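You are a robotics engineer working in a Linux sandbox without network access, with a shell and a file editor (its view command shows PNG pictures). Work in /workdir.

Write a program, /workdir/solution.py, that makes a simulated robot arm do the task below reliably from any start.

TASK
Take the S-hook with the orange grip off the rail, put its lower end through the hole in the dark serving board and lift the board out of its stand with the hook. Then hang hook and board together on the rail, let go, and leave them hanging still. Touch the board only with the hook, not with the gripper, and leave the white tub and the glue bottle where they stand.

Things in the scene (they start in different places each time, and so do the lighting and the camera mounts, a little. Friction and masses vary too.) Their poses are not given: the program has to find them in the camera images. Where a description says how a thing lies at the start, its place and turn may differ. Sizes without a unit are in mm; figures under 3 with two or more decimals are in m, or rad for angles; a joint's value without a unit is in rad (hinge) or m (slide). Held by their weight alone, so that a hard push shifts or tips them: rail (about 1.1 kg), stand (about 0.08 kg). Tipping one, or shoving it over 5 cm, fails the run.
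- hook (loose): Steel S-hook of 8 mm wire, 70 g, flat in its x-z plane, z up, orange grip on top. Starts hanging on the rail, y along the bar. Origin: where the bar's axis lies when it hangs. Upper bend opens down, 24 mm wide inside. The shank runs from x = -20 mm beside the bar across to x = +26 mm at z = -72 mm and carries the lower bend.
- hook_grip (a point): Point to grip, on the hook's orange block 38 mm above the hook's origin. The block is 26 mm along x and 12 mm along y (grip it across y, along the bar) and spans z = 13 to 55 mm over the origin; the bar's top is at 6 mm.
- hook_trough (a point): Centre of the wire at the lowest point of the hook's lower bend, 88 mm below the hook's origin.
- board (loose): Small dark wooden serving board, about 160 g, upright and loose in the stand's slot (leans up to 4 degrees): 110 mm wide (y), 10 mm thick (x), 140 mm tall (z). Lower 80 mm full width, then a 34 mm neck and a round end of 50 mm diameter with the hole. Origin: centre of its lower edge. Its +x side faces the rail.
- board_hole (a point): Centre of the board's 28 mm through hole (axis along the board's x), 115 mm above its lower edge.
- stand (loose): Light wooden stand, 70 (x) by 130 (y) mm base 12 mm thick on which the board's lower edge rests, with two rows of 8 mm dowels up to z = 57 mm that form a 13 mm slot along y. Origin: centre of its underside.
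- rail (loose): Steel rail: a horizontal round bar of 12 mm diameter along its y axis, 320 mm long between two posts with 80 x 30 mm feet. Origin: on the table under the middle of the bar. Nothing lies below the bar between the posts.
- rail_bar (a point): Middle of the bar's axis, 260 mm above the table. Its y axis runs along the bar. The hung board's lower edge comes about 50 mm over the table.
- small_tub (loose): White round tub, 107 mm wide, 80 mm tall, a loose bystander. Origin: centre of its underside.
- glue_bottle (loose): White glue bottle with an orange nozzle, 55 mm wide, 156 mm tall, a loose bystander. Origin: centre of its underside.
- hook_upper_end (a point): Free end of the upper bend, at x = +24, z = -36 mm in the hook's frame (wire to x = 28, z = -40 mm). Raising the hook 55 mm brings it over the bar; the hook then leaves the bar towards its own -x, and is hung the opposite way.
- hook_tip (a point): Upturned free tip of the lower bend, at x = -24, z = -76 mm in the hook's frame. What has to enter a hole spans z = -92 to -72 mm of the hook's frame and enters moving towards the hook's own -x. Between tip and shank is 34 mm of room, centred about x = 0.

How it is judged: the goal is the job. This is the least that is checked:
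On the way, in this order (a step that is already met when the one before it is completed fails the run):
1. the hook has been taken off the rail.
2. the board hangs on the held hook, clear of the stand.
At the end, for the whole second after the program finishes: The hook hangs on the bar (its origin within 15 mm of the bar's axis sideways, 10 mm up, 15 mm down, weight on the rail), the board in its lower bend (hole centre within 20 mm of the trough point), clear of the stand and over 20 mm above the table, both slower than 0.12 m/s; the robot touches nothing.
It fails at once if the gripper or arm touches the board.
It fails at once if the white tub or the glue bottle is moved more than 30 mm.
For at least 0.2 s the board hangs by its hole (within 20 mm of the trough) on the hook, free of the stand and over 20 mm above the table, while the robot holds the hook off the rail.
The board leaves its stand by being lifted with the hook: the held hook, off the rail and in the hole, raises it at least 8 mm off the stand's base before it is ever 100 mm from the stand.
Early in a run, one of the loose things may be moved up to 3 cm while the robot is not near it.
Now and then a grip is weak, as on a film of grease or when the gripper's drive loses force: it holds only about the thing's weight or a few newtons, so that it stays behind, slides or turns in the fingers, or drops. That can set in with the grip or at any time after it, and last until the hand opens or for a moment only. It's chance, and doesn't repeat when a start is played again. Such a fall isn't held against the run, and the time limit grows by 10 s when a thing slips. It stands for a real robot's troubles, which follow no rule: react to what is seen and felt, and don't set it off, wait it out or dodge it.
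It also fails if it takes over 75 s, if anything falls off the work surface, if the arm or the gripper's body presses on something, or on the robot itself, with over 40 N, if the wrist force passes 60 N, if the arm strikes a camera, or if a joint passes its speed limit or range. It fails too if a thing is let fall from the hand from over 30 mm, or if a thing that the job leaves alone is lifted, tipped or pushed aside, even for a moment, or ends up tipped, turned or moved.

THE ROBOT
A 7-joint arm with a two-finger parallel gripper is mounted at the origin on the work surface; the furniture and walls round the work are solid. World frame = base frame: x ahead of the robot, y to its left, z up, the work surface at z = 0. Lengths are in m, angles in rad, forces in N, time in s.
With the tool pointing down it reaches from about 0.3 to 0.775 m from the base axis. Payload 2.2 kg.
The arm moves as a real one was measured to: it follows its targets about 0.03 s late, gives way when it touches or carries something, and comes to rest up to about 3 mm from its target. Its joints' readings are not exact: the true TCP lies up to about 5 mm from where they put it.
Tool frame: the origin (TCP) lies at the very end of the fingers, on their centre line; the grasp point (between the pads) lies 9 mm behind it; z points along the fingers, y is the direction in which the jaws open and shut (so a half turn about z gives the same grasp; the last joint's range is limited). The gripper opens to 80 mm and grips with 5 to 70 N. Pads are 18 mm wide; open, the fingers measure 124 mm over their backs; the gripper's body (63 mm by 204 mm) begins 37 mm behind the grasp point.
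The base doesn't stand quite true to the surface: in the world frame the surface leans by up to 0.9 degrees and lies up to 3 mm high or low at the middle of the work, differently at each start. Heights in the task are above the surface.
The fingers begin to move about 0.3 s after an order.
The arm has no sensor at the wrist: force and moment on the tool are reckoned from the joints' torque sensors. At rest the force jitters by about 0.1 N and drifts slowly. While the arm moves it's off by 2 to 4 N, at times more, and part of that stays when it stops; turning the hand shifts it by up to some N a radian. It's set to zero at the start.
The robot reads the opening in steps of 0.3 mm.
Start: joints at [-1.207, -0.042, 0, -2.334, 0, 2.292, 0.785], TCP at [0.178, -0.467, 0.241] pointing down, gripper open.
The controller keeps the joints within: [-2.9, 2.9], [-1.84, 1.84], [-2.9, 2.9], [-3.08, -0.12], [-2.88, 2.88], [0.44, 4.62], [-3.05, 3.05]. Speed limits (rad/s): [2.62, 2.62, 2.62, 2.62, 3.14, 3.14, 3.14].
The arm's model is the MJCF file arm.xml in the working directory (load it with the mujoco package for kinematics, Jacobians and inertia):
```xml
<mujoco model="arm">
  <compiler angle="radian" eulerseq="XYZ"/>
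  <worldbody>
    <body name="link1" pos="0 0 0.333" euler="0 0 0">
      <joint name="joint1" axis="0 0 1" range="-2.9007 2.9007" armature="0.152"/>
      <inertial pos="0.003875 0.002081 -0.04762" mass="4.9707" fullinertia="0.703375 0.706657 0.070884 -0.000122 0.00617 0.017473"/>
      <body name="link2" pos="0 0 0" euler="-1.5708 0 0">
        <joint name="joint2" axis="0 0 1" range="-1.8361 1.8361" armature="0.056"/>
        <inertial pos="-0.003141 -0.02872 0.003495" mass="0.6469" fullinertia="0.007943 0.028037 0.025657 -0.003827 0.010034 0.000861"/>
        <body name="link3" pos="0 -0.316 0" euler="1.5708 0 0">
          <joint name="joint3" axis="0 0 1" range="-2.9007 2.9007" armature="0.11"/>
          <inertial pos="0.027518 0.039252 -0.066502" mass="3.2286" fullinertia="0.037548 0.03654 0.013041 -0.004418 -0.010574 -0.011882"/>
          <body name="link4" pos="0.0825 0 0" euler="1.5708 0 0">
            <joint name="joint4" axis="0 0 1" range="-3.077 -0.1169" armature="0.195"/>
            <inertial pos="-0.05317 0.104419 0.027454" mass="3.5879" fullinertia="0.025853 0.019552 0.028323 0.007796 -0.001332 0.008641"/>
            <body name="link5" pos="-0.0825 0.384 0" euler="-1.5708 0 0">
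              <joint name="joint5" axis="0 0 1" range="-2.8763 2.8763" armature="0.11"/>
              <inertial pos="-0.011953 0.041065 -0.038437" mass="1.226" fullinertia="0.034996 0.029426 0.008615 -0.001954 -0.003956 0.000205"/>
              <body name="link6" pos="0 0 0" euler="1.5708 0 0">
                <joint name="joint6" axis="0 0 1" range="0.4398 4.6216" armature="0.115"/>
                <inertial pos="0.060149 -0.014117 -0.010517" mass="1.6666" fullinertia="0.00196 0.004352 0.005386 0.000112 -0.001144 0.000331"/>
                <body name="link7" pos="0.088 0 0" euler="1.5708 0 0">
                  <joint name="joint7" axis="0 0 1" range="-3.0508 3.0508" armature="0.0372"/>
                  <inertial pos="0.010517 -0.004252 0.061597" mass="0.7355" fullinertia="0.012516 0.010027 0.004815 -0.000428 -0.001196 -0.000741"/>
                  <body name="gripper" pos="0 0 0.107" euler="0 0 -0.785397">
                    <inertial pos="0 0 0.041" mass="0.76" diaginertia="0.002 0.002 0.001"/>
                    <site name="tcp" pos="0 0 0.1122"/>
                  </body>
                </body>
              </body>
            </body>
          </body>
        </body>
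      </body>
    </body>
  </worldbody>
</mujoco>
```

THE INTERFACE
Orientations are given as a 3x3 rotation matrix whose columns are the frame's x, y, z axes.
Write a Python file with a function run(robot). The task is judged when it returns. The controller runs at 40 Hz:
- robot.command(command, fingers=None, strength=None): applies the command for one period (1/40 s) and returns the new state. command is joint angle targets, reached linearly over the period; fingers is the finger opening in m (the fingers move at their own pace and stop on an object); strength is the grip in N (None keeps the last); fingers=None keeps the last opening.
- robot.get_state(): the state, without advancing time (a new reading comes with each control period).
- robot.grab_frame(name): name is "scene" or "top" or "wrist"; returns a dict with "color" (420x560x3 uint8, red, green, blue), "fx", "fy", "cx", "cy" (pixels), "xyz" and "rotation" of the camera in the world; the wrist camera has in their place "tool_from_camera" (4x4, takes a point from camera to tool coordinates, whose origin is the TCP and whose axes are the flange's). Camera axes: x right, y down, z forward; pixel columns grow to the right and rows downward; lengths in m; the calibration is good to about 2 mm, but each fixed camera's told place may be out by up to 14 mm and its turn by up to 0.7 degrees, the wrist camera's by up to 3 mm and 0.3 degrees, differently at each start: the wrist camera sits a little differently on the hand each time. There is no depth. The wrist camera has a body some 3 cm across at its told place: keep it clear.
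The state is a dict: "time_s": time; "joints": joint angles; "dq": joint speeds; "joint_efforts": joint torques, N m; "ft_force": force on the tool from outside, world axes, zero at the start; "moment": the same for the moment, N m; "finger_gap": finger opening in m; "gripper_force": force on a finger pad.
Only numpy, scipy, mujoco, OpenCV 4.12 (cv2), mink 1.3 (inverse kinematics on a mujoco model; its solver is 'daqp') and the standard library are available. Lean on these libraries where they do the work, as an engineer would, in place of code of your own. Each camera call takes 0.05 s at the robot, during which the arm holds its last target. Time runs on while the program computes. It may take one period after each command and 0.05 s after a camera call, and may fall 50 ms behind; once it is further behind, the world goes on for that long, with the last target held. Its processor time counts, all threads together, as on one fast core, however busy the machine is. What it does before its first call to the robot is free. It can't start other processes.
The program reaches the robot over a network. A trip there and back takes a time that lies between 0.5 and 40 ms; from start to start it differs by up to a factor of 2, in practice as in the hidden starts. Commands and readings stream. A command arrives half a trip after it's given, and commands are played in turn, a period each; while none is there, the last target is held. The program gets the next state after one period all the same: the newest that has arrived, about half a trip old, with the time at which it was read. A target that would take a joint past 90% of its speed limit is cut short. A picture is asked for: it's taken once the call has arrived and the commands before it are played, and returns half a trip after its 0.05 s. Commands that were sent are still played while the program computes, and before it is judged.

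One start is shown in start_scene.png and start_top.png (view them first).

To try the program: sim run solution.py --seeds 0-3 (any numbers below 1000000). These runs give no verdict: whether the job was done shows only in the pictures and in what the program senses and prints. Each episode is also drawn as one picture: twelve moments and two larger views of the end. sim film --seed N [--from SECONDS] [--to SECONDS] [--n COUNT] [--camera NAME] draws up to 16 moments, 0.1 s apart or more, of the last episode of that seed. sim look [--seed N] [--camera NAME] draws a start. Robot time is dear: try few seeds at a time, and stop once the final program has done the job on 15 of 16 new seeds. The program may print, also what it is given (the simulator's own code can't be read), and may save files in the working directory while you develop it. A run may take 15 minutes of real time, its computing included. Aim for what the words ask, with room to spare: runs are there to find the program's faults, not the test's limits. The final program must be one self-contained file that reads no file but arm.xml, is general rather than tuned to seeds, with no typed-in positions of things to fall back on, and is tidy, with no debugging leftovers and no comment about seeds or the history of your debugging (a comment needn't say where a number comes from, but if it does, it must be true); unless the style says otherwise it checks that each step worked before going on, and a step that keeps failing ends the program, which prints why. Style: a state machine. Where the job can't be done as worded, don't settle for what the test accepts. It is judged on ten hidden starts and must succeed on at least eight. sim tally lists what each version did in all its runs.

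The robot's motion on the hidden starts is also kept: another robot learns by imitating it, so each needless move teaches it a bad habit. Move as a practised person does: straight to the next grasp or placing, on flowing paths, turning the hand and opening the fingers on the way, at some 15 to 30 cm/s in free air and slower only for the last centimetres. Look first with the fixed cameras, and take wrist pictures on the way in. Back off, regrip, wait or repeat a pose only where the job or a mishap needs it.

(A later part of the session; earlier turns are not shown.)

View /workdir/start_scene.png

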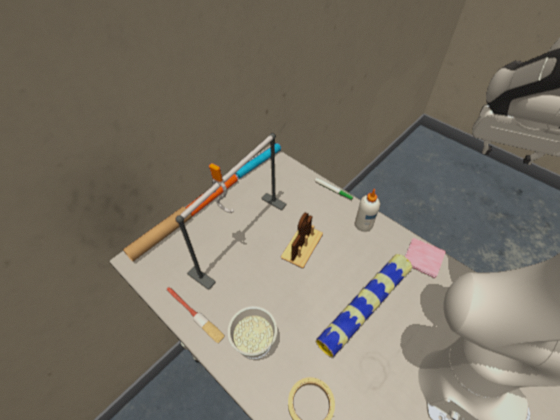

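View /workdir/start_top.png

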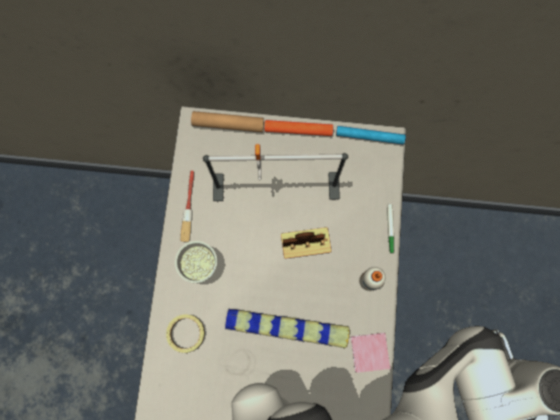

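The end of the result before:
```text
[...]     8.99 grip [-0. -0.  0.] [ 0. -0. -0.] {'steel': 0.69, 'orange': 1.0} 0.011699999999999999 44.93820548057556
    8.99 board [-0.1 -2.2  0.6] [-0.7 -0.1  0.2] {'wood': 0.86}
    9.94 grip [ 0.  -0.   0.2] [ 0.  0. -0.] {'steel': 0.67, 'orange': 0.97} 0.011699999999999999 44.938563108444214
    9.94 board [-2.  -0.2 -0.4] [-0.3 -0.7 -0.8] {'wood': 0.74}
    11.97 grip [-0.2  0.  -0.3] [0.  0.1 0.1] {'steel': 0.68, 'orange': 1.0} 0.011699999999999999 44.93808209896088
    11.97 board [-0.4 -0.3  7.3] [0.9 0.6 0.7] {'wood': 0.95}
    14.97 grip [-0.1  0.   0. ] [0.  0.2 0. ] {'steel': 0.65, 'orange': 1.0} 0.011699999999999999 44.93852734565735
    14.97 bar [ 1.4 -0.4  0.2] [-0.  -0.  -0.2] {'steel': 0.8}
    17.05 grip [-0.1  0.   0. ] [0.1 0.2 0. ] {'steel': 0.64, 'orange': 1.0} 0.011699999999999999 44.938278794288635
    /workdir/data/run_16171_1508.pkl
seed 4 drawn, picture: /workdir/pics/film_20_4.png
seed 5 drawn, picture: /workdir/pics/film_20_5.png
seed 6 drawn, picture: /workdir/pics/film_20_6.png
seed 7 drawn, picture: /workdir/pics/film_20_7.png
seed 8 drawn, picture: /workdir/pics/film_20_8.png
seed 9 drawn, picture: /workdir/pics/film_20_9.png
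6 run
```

View /workdir/pics/film_20_5.png

```bash
cd /workdir; cat > dev/last.py <<'E'
import sys,pickle,cv2,numpy as np
rows=[]
for p in sys.argv[1:]:
    log=pickle.load(open(p,'rb'))
    ims=[e[2]['color'][...,::-1] for e in log if e[0]=='frame' and e[1]=='wrist']
    rows.append(np.hstack([im[60:400,130:400] for im in (ims[0],ims[2],ims[4],ims[5],ims[6],ims[-2],ims[-1])]))
cv2.imwrite('/workdir/pics/fr.png',np.vstack(rows))
E
python dev/last.py $(ls -t data/run_* | head -6)
cat > dev/track.py <<'E'
import sys,pickle,numpy as np,mujoco
np.set_printoptions(precision=1,suppress=True,linewidth=160)
m=mujoco.MjModel.from_xml_path('/workdir/arm.xml'); d=mujoco.MjData(m)
def fk(q): d.qpos[:]=q; mujoco.mj_kinematics(m,d); return d.site_xpos[0].copy()*1e3
log=pickle.load(open(sys.argv[1],'rb')); t0,t1,n=map(float,sys.argv[2:5]); prev=None;k=0
for e in log:
    if e[0]=='cmd':
        st=e[-1]; p=fk(st['joints']); k+=1
        if t0<st['time_s']<t1 and k%n==0: print(f"{st['time_s']:.2f}",p,f"v{np.linalg.norm(p-prev)*40:.0f}",p-fk(e[1]),st['ft_force'],e[2],round(st['finger_gap'],4),round(st['gripper_force'],1))
        prev=p
E
python dev/track.py data/run_16115_1472.pkl 3.2 18 4
```

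View /workdir/pics/fr.png

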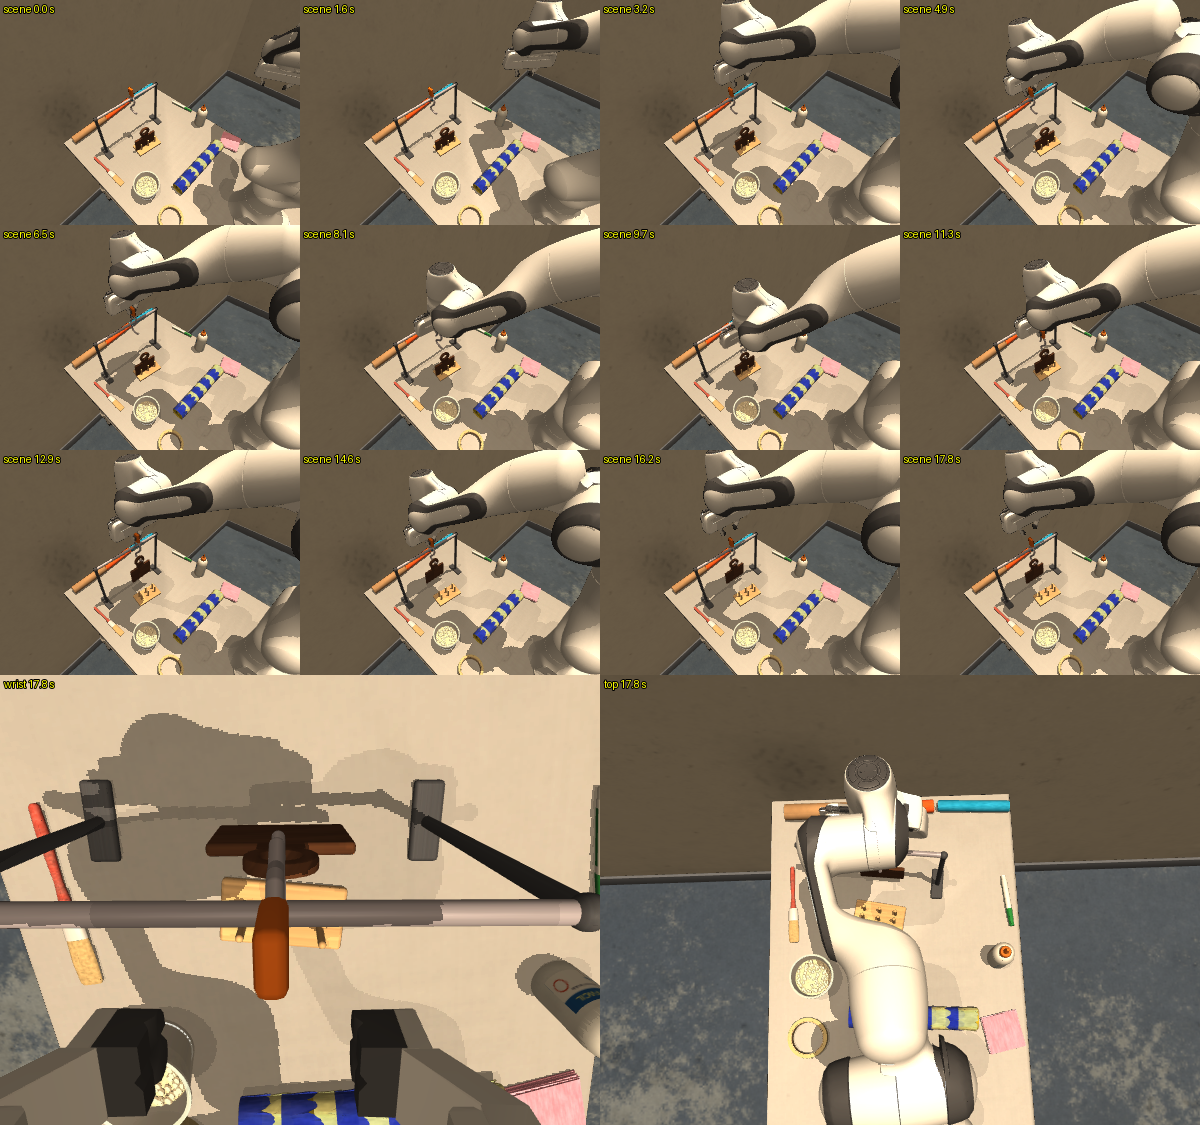

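```text
3.27 [563.1  15.6 353.8] v12 [-0.2 -0.  -1.1] [-1.6 -2.6  0.1] 0.046 0.046 0.0
3.37 [563.1  15.1 353.8] v2 [-0.3 -0.8 -1.1] [-1.7 -2.7  0.1] 0.046 0.046 0.0
3.58 [563.1  16.  353.9] v2 [-0.6 -0.2 -1.1] [-0.8 -2.8 -1.4] 0.046 0.046 0.0
3.68 [563.6  16.2 353.8] v12 [-2.  -1.  -0.3] [-1.1 -2.9 -0.4] 0.046 0.046 0.0
3.78 [566.9  18.2 352.1] v67 [-4.8 -2.2  1.1] [-2.5 -3.9  1. ] 0.046 0.046 0.0
3.88 [575.7  23.4 347. ] v141 [-6.5 -2.5  1.3] [-2.5 -1.7  1.8] 0.046 0.046 0.0
3.98 [589.3  30.3 338.9] v185 [-5.8 -2.2  0.4] [ 0.2 -2.1  0.8] 0.046 0.046 0.0
4.08 [602.1  36.5 328.6] v164 [-1.4 -0.6  1.1] [ 1.3 -1.7  1.2] 0.046 0.046 0.0
4.18 [606.7  39.  316.4] v121 [0.7 0.  0.4] [ 0.2 -1.5 -0.1] 0.046 0.046 0.0
4.28 [606.7  38.7 306.8] v87 [ 0.8 -0.5  1.1] [-0.5 -2.9  0.5] 0.046 0.046 0.0
4.38 [605.   38.7 298.5] v85 [-0.4 -0.9  2. ] [-0.3 -2.3  2. ] 0.046 0.046 0.0
4.48 [604.3  39.2 290.7] v71 [-0.9 -0.7  0.2] [-0.1 -0.7  0.6] 0.0 0.046 0.0
4.58 [604.8  39.4 286.8] v16 [-0.4 -0.5 -2.3] [ 0.4 -3.1  0.8] 0.0 0.046 0.0
4.68 [605.2  39.5 287.5] v13 [ 0.1 -0.5 -1.7] [ 0.6 -2.7  1. ] 0.0 0.046 0.0
4.78 [605.4  39.6 288. ] v1 [ 0.4 -0.5 -1.1] [ 0.7 -2.8  0.6] 0.0 0.0419 0.0
4.88 [605.3  39.6 288. ] v0 [ 0.6 -0.5 -0.9] [ 0.3 -2.8  0.3] 0.0 0.0328 0.0
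4.98 [605.2  39.6 287.8] v4 [ 0.6 -0.5 -0.9] [ 0.1 -2.7  0.6] 0.0 0.0229 0.0
5.08 [605.1  39.6 287.6] v2 [ 0.6 -0.5 -1. ] [ 0.3 -1.7  1. ] 0.0 0.0127 0.0
5.18 [605.   39.6 287.6] v1 [ 0.7 -0.5 -1. ] [ 0.5 -1.8  1.3] 0.0 0.0117 45.0
5.34 [605.1  39.6 287.6] v1 [ 0.8 -0.5 -1. ] [ 0.6 -1.8  1.2] 0.0 0.0117 45.0
5.44 [605.   39.6 287.8] v7 [ 1.  -0.5 -2.4] [ 0.7 -2.1 -0.6] 0.0 0.0117 45.0
5.54 [605.   40.1 290.4] v42 [ 1.2 -0.1 -3.6] [ 0.6 -2.6 -1.6] 0.0 0.0117 45.0
5.64 [604.6  40.3 296.1] v59 [ 1.2 -0.  -2.1] [-0.2 -2.5 -0.7] 0.0 0.0117 45.0
5.74 [603.6  40.5 300.9] v40 [ 0.3  0.2 -1.1] [ 0.1 -1.7 -0.1] 0.0 0.0117 45.0
5.84 [603.4  40.5 303.9] v27 [ 0.7  0.2 -2.3] [-0.6 -2.5 -0.5] 0.0 0.0117 45.0
5.94 [602.9  40.6 307.5] v44 [ 1.8  0.1 -3.3] [-0.1 -0.9 -1.9] 0.0 0.0117 45.0
6.04 [600.7  40.6 312.5] v60 [ 2.  -0.1 -2.9] [ 1.5 -1.6 -1.8] 0.0 0.0117 45.0
6.14 [597.8  40.8 317.5] v55 [ 1.8 -0.1 -2. ] [-0.2 -2.3 -0.8] 0.0 0.0117 45.0
6.24 [594.9  41.3 321.3] v45 [ 1.7  0.  -2.2] [ 0.8 -1.4 -1.7] 0.0 0.0117 45.0
6.34 [592.3  41.6 324.9] v46 [ 1.8  0.1 -2.8] [ 0.3 -1.1 -0.8] 0.0 0.0117 45.0
6.44 [589.6  41.7 329.1] v53 [ 2.1 -0.1 -2.5] [ 0.3 -0.3 -1.2] 0.0 0.0117 45.0
6.54 [586.1  42.1 333.2] v55 [ 2.6 -0.2 -2.1] [ 0.4 -2.7 -0.8] 0.0 0.0117 45.0
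6.64 [581.   42.8 336.6] v70 [ 4.1 -0.2 -2.5] [ 1.6 -3.1 -1.2] 0.0 0.0117 45.0
6.74 [572.7  43.8 340.3] v104 [ 5.1 -0.2 -2.2] [ 0.4 -2.4 -0.3] 0.0 0.0117 45.0
6.84 [561.5  45.  343.4] v123 [ 4.5 -0.2 -0.6] [ 0.5 -1.8 -1.8] 0.0 0.0117 45.0
6.94 [550.1  46.2 344.1] v98 [ 1.6 -0.3  1.7] [-0.2 -0.7 -0.7] 0.0 0.0117 45.0
7.04 [546.1  47.7 340. ] v75 [-0.2 -0.9  5.1] [-0.5 -2.6  1.6] 0.0 0.0117 45.0
7.14 [545.9  50.5 327.6] v152 [ 2.3 -1.4  4. ] [ 0.2 -3.  -0.1] 0.0 0.0117 45.0
7.24 [543.7  54.7 312.4] v156 [ 3.3 -1.   1.7] [-0.8 -3.2 -0.5] 0.0 0.0117 45.0
7.34 [539.3  58.9 299.9] v129 [ 1.8 -0.2  1.1] [-0.5 -2.5 -0.2] 0.0 0.0117 45.0
7.44 [535.6  61.7 290.3] v90 [-0.   0.4 -0.7] [-2.4 -1.4 -0.8] 0.0 0.0117 45.0
7.54 [534.4  62.5 285.2] v29 [-0.4  0.3 -2.8] [-1.5 -1.1 -1.1] 0.0 0.0117 45.0
7.64 [534.8  62.4 285.1] v12 [ 0.2 -0.  -2.7] [-0.6 -1.6 -1.6] 0.0 0.0117 45.0
7.74 [534.9  62.4 286.4] v11 [ 0.5 -0.1 -1.4] [-1.5 -2.1 -0.8] 0.0 0.0117 45.0
7.89 [534.7  62.4 286.3] v5 [ 0.4 -0.2 -1.3] [-1.5 -2.  -1.3] 0.0 0.0117 45.0
7.99 [534.3  62.4 285.8] v10 [ 0.2 -0.3 -0.3] [-0.7 -1.8 -1.1] 0.0 0.0117 45.0
8.09 [533.1  62.4 283.3] v45 [-1.  -0.4  3.2] [-1.  -0.5  1.6] 0.0 0.0117 45.0
8.19 [532.6  62.6 273.8] v128 [-1.5 -0.2  5.9] [-1.  -1.4  1.5] 0.0 0.0117 45.0
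8.29 [532.4  62.9 256.8] v184 [-1.5  0.1  3.8] [-0.4 -1.8 -0.8] 0.0 0.0117 45.0
8.39 [532.7  62.9 240.7] v133 [-0.9  0.2 -1.2] [ 0.5 -1.3 -1.9] 0.0 0.0117 45.0
8.49 [533.3  62.9 234.2] v23 [-0.4  0.3 -3.6] [-0.1 -0.8 -2. ] 0.0 0.0117 45.0
8.59 [533.7  63.  235.1] v16 [ 0.   0.4 -1.9] [-0.4 -0.8 -0.7] 0.0 0.0117 45.0
8.69 [533.8  62.9 235.7] v2 [ 0.3  0.5 -1. ] [-0.4 -1.7 -0.4] 0.0 0.0117 45.0
8.89 [533.4  62.7 235.4] v0 [ 0.   0.3 -1. ] [-1.3 -1.9 -0.1] 0.0 0.0117 45.0
8.99 [533.1  62.6 235.1] v8 [ 1.  -0.  -1.2] [-1.1 -1.8 -0.1] 0.0 0.0117 45.0
9.09 [531.   62.5 234.3] v34 [ 3.  -1.  -2.4] [ 0.7 -1.1 -0.4] 0.0 0.0117 45.0
9.19 [525.8  63.5 235.1] v64 [ 2.8 -1.2 -2.3] [ 1.4 -2.1 -1. ] 0.0 0.0117 45.0
9.29 [519.8  65.2 237. ] v61 [ 1.6 -0.5 -1.1] [-0.5 -1.8 -0.1] 0.0 0.0117 45.0
9.39 [514.9  66.2 237.4] v45 [ 1.3 -0.5 -1.1] [-1.  -1.5 -0.8] 0.0 0.0117 45.0
9.49 [511.   66.8 237.4] v35 [ 1.7 -0.9 -2.3] [-0.5 -2.6 -0.7] 0.0 0.0117 45.0
9.59 [507.1  67.3 238.6] v46 [ 1.5 -1.2 -2.9] [-0.8 -1.3 -0.1] 0.0 0.0117 45.0
9.69 [503.6  68.1 240.5] v33 [-1.2 -0.8 -2.3] [-0.3 -1.6 -1.2] 0.0 0.0117 45.0
9.79 [503.3  68.5 242.5] v22 [-2.4 -0.2 -1.1] [ 0.5 -1.  -0.9] 0.0 0.0117 45.0
9.89 [504.8  68.6 243.3] v16 [-1.9  0.1 -0.8] [-1.9 -1.4 -1.1] 0.0 0.0117 45.0
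9.99 [506.2  68.1 243.1] v14 [-1.5 -0.2 -1.8] [-0.5 -1.9 -1.9] 0.0 0.0117 45.0
10.09 [507.3  67.8 243.9] v16 [-1.6 -0.3 -2. ] [-0.3 -1.6 -1.7] 0.0 0.0117 45.0
10.19 [508.4  67.7 245.4] v19 [-1.9 -0.1 -1.4] [-0.7 -1.7 -0.5] 0.0 0.0117 45.0
10.29 [509.7  67.4 246.4] v16 [-1.9 -0.1 -1.3] [ 0.1 -2.  -1.3] 0.0 0.0117 45.0
10.39 [511.3  67.  247.3] v24 [-1.4 -0.3 -2.8] [-0.3 -2.  -0.9] 0.0 0.0117 45.0
10.49 [513.   66.9 251. ] v54 [-0.1 -0.4 -3.7] [-0.3  0.2 -2.3] 0.0 0.0117 45.0
10.59 [513.6  66.9 255.7] v40 [ 0.8 -0.3 -3.9] [ 0.3 -2.6 -3.7] 0.0 0.0117 45.0
10.69 [512.7  66.8 259.2] v34 [ 0.2 -0.4 -3.4] [ 0.5 -1.6 -2.8] 0.0 0.0117 45.0
10.79 [512.1  66.8 261.1] v8 [-0.4 -0.5 -2.1] [-0.7 -1.8 -1.4] 0.0 0.0117 45.0
10.94 [511.9  66.8 261. ] v1 [-0.5 -0.5 -2.4] [-0.5 -1.8 -1.6] 0.0 0.0117 45.0
11.04 [512.   66.8 261.2] v3 [-0.5 -0.5 -3.7] [-0.4 -1.7 -1.8] 0.0 0.0117 45.0
11.14 [512.5  66.9 263.2] v36 [ 0.2 -0.5 -6.3] [-0.2 -1.5 -4.1] 0.0 0.0117 45.0
11.24 [512.7  66.9 270.3] v90 [ 0.8 -0.4 -7.3] [ 0.6 -2.2 -3.7] 0.0 0.0117 45.0
11.34 [511.9  66.8 281.5] v121 [ 0.6 -0.4 -6.2] [-0.2 -1.2 -4.1] 0.0 0.0117 45.0
11.44 [511.1  66.8 293.7] v122 [ 0.1 -0.5 -6.3] [ 0.2 -1.7 -2.7] 0.0 0.0117 45.0
11.54 [511.   66.7 306.9] v140 [ 0.3 -0.5 -7.5] [ 1.1 -1.7 -3.2] 0.0 0.0117 45.0
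11.64 [510.9  66.8 321.7] v148 [-0.  -0.3 -5.8] [-1.7 -2.3 -2. ] 0.0 0.0117 45.0
11.74 [511.9  66.6 333.9] v103 [-2.3  1.1 -2.8] [-2.1 -2.4 -2.6] 0.0 0.0117 45.0
11.84 [516.3  64.1 340.1] v82 [-5.   2.  -1.1] [-1.8 -1.3 -2.3] 0.0 0.0117 45.0
11.94 [525.6  58.9 341. ] v126 [-5.7  1.5 -1.8] [-1.  -0.5 -2.7] 0.0 0.0117 45.0
12.04 [537.9  53.3 339.9] v133 [-3.6  0.7 -3.8] [-0.5 -1.6 -4.8] 0.0 0.0117 45.0
12.14 [547.6  49.  340.3] v87 [-1.2 -0.2 -4.6] [-0.4 -2.  -3.3] 0.0 0.0117 45.0
12.24 [552.5  47.1 342.5] v44 [-0.6 -0.2 -3.3] [-0.1 -2.3 -2.8] 0.0 0.0117 45.0
12.34 [554.2  46.4 344.1] v13 [-0.8 -0.  -1.9] [-2.3 -2.2 -2.9] 0.0 0.0117 45.0
12.44 [554.7  46.1 343.6] v10 [-1.   0.  -2.4] [-0.7 -2.2 -3.6] 0.0 0.0117 45.0
12.54 [554.8  46.1 343. ] v3 [-1.2  0.2 -3. ] [-1.5 -1.7 -3.4] 0.0 0.0117 45.0
12.69 [555.3  46.  343.8] v4 [-1.   0.2 -2.3] [-1.  -2.5 -2.2] 0.0 0.0117 45.0
12.79 [555.8  45.8 343.7] v9 [-2.1  0.3 -2.1] [-2.  -1.6 -1.4] 0.0 0.0117 45.0
12.89 [558.3  45.4 343.2] v38 [-3.5  0.3 -2. ] [-1.4 -1.7 -2.5] 0.0 0.0117 45.0
12.99 [563.7  44.7 342.2] v63 [-3.1  0.3 -2.3] [-1.1 -1.7 -2.4] 0.0 0.0117 45.0
13.09 [569.6  44.1 340.7] v57 [-2.   0.2 -2.9] [-1.3 -1.7 -2.8] 0.0 0.0117 45.0
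13.19 [574.2  43.7 339.6] v43 [-1.8  0.3 -2.6] [-0.1 -1.5 -2.9] 0.0 0.0117 45.0
13.29 [578.1  43.3 338.4] v42 [-2.3  0.5 -1.9] [-0.6 -2.2 -2.4] 0.0 0.0117 45.0
13.39 [581.9  42.7 335.9] v49 [-2.6  0.4 -1.7] [-1.7 -2.5 -2.5] 0.0 0.0117 45.0
13.49 [585.8  42.1 332.6] v53 [-2.5  0.2 -1.6] [-0.9 -1.5 -2.3] 0.0 0.0117 45.0
13.59 [589.6  41.7 329.2] v50 [-1.8  0.1 -1.2] [ 0.4 -1.8 -1.2] 0.0 0.0117 45.0
13.69 [592.   41.5 324.7] v51 [-2.3  0.3 -1.6] [-1.5 -2.7 -2.4] 0.0 0.0117 45.0
13.79 [594.7  41.3 320.6] v49 [-2.5  0.4 -1.7] [-0.  -0.8 -2.6] 0.0 0.0117 45.0
13.89 [597.7  40.9 316.8] v49 [-2.4  0.3 -1.5] [-0.3 -1.5 -1.7] 0.0 0.0117 45.0
13.99 [600.5  40.5 312.6] v51 [-2.   0.2 -1.2] [-0.2 -2.5  0.1] 0.0 0.0117 45.0
14.09 [602.5  40.2 307.9] v50 [-1.6  0.1 -1.2] [-0.8 -1.8 -2.1] 0.0 0.0117 45.0
14.19 [603.9  40.2 303.3] v47 [-0.8  0.1 -0.9] [-0.6 -1.9 -1.4] 0.0 0.0117 45.0
14.29 [604.2  40.2 298.5] v50 [-0.5  0.1 -0.6] [ 0.1 -2.3 -2.8] 0.0 0.0117 45.0
14.39 [603.8  40.2 293.5] v49 [-0.9  0.1 -0.8] [-0.5 -1.8 -2.2] 0.0 0.0117 45.0
14.49 [603.7  40.2 289.3] v35 [-1.   0.1 -2.2] [-0.5 -1.7 -2.5] 0.0 0.0117 45.0
14.59 [604.   40.2 288. ] v3 [-0.7  0.1 -2.9] [-1.4 -1.2 -2.4] 0.0 0.0117 45.0
14.74 [604.1  40.2 288.1] v0 [-0.6  0.1 -2.7] [-0.9 -1.5 -2.1] 0.046 0.0117 45.0
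14.84 [604.1  40.2 288.1] v2 [-0.5  0.1 -2.6] [-1.2 -1.5 -1.7] 0.046 0.0117 45.0
14.94 [604.1  40.2 288.1] v1 [-0.4  0.1 -2.5] [-1.4 -1.6 -1.6] 0.046 0.0117 45.0
15.04 [604.2  40.2 288.3] v9 [-0.3  0.1 -2.2] [-1.5 -1.5  1.4] 0.046 0.014 0.0
15.14 [604.5  40.2 289.2] v5 [ 0.2  0.1 -1. ] [-1.7 -2.1  0.3] 0.046 0.0226 0.0
15.24 [604.5  40.2 289.2] v1 [ 0.3  0.1 -0.7] [-2.1 -1.7  0.3] 0.046 0.0325 0.0
15.34 [604.3  40.2 289. ] v3 [ 0.3  0.1 -0.9] [-1.3 -1.6 -0.4] 0.046 0.0424 0.0
15.44 [604.3  40.2 289.3] v10 [ 0.5  0.2 -3.6] [-1.2 -1.3 -1.4] 0.046 0.0455 0.0
15.54 [604.5  40.1 294.4] v83 [ 0.8  0.1 -7.5] [-0.5 -2.3 -2.3] 0.046 0.046 0.0
15.64 [604.6  40.1 308.7] v173 [ 0.9  0.1 -7.9] [ 0.6 -1.9 -1.8] 0.046 0.046 0.0
15.74 [604.   40.1 328.2] v197 [ 0.4  0.1 -5.1] [-0.6 -2.1  0.6] 0.046 0.046 0.0
15.84 [603.3  40.  344.6] v136 [-0.3  0.1 -1.3] [-0.6 -1.1  0.4] 0.046 0.046 0.0
15.94 [603.3  40.  352.2] v40 [-0.4  0.1  0.6] [-1.2 -1.9  0.3] 0.046 0.046 0.0
16.04 [603.1  40.  352.6] v9 [-0.7 -0.   0. ] [-0.4 -2.3 -0.4] 0.046 0.046 0.0
16.20 [603.2  40.  351.4] v15 [-0.9  0.  -1.4] [-0.3 -2.8 -0.8] 0.046 0.046 0.0
16.30 [603.5  40.1 352. ] v8 [-0.7  0.  -1.1] [-0.5 -2.2 -0.4] 0.046 0.046 0.0
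```

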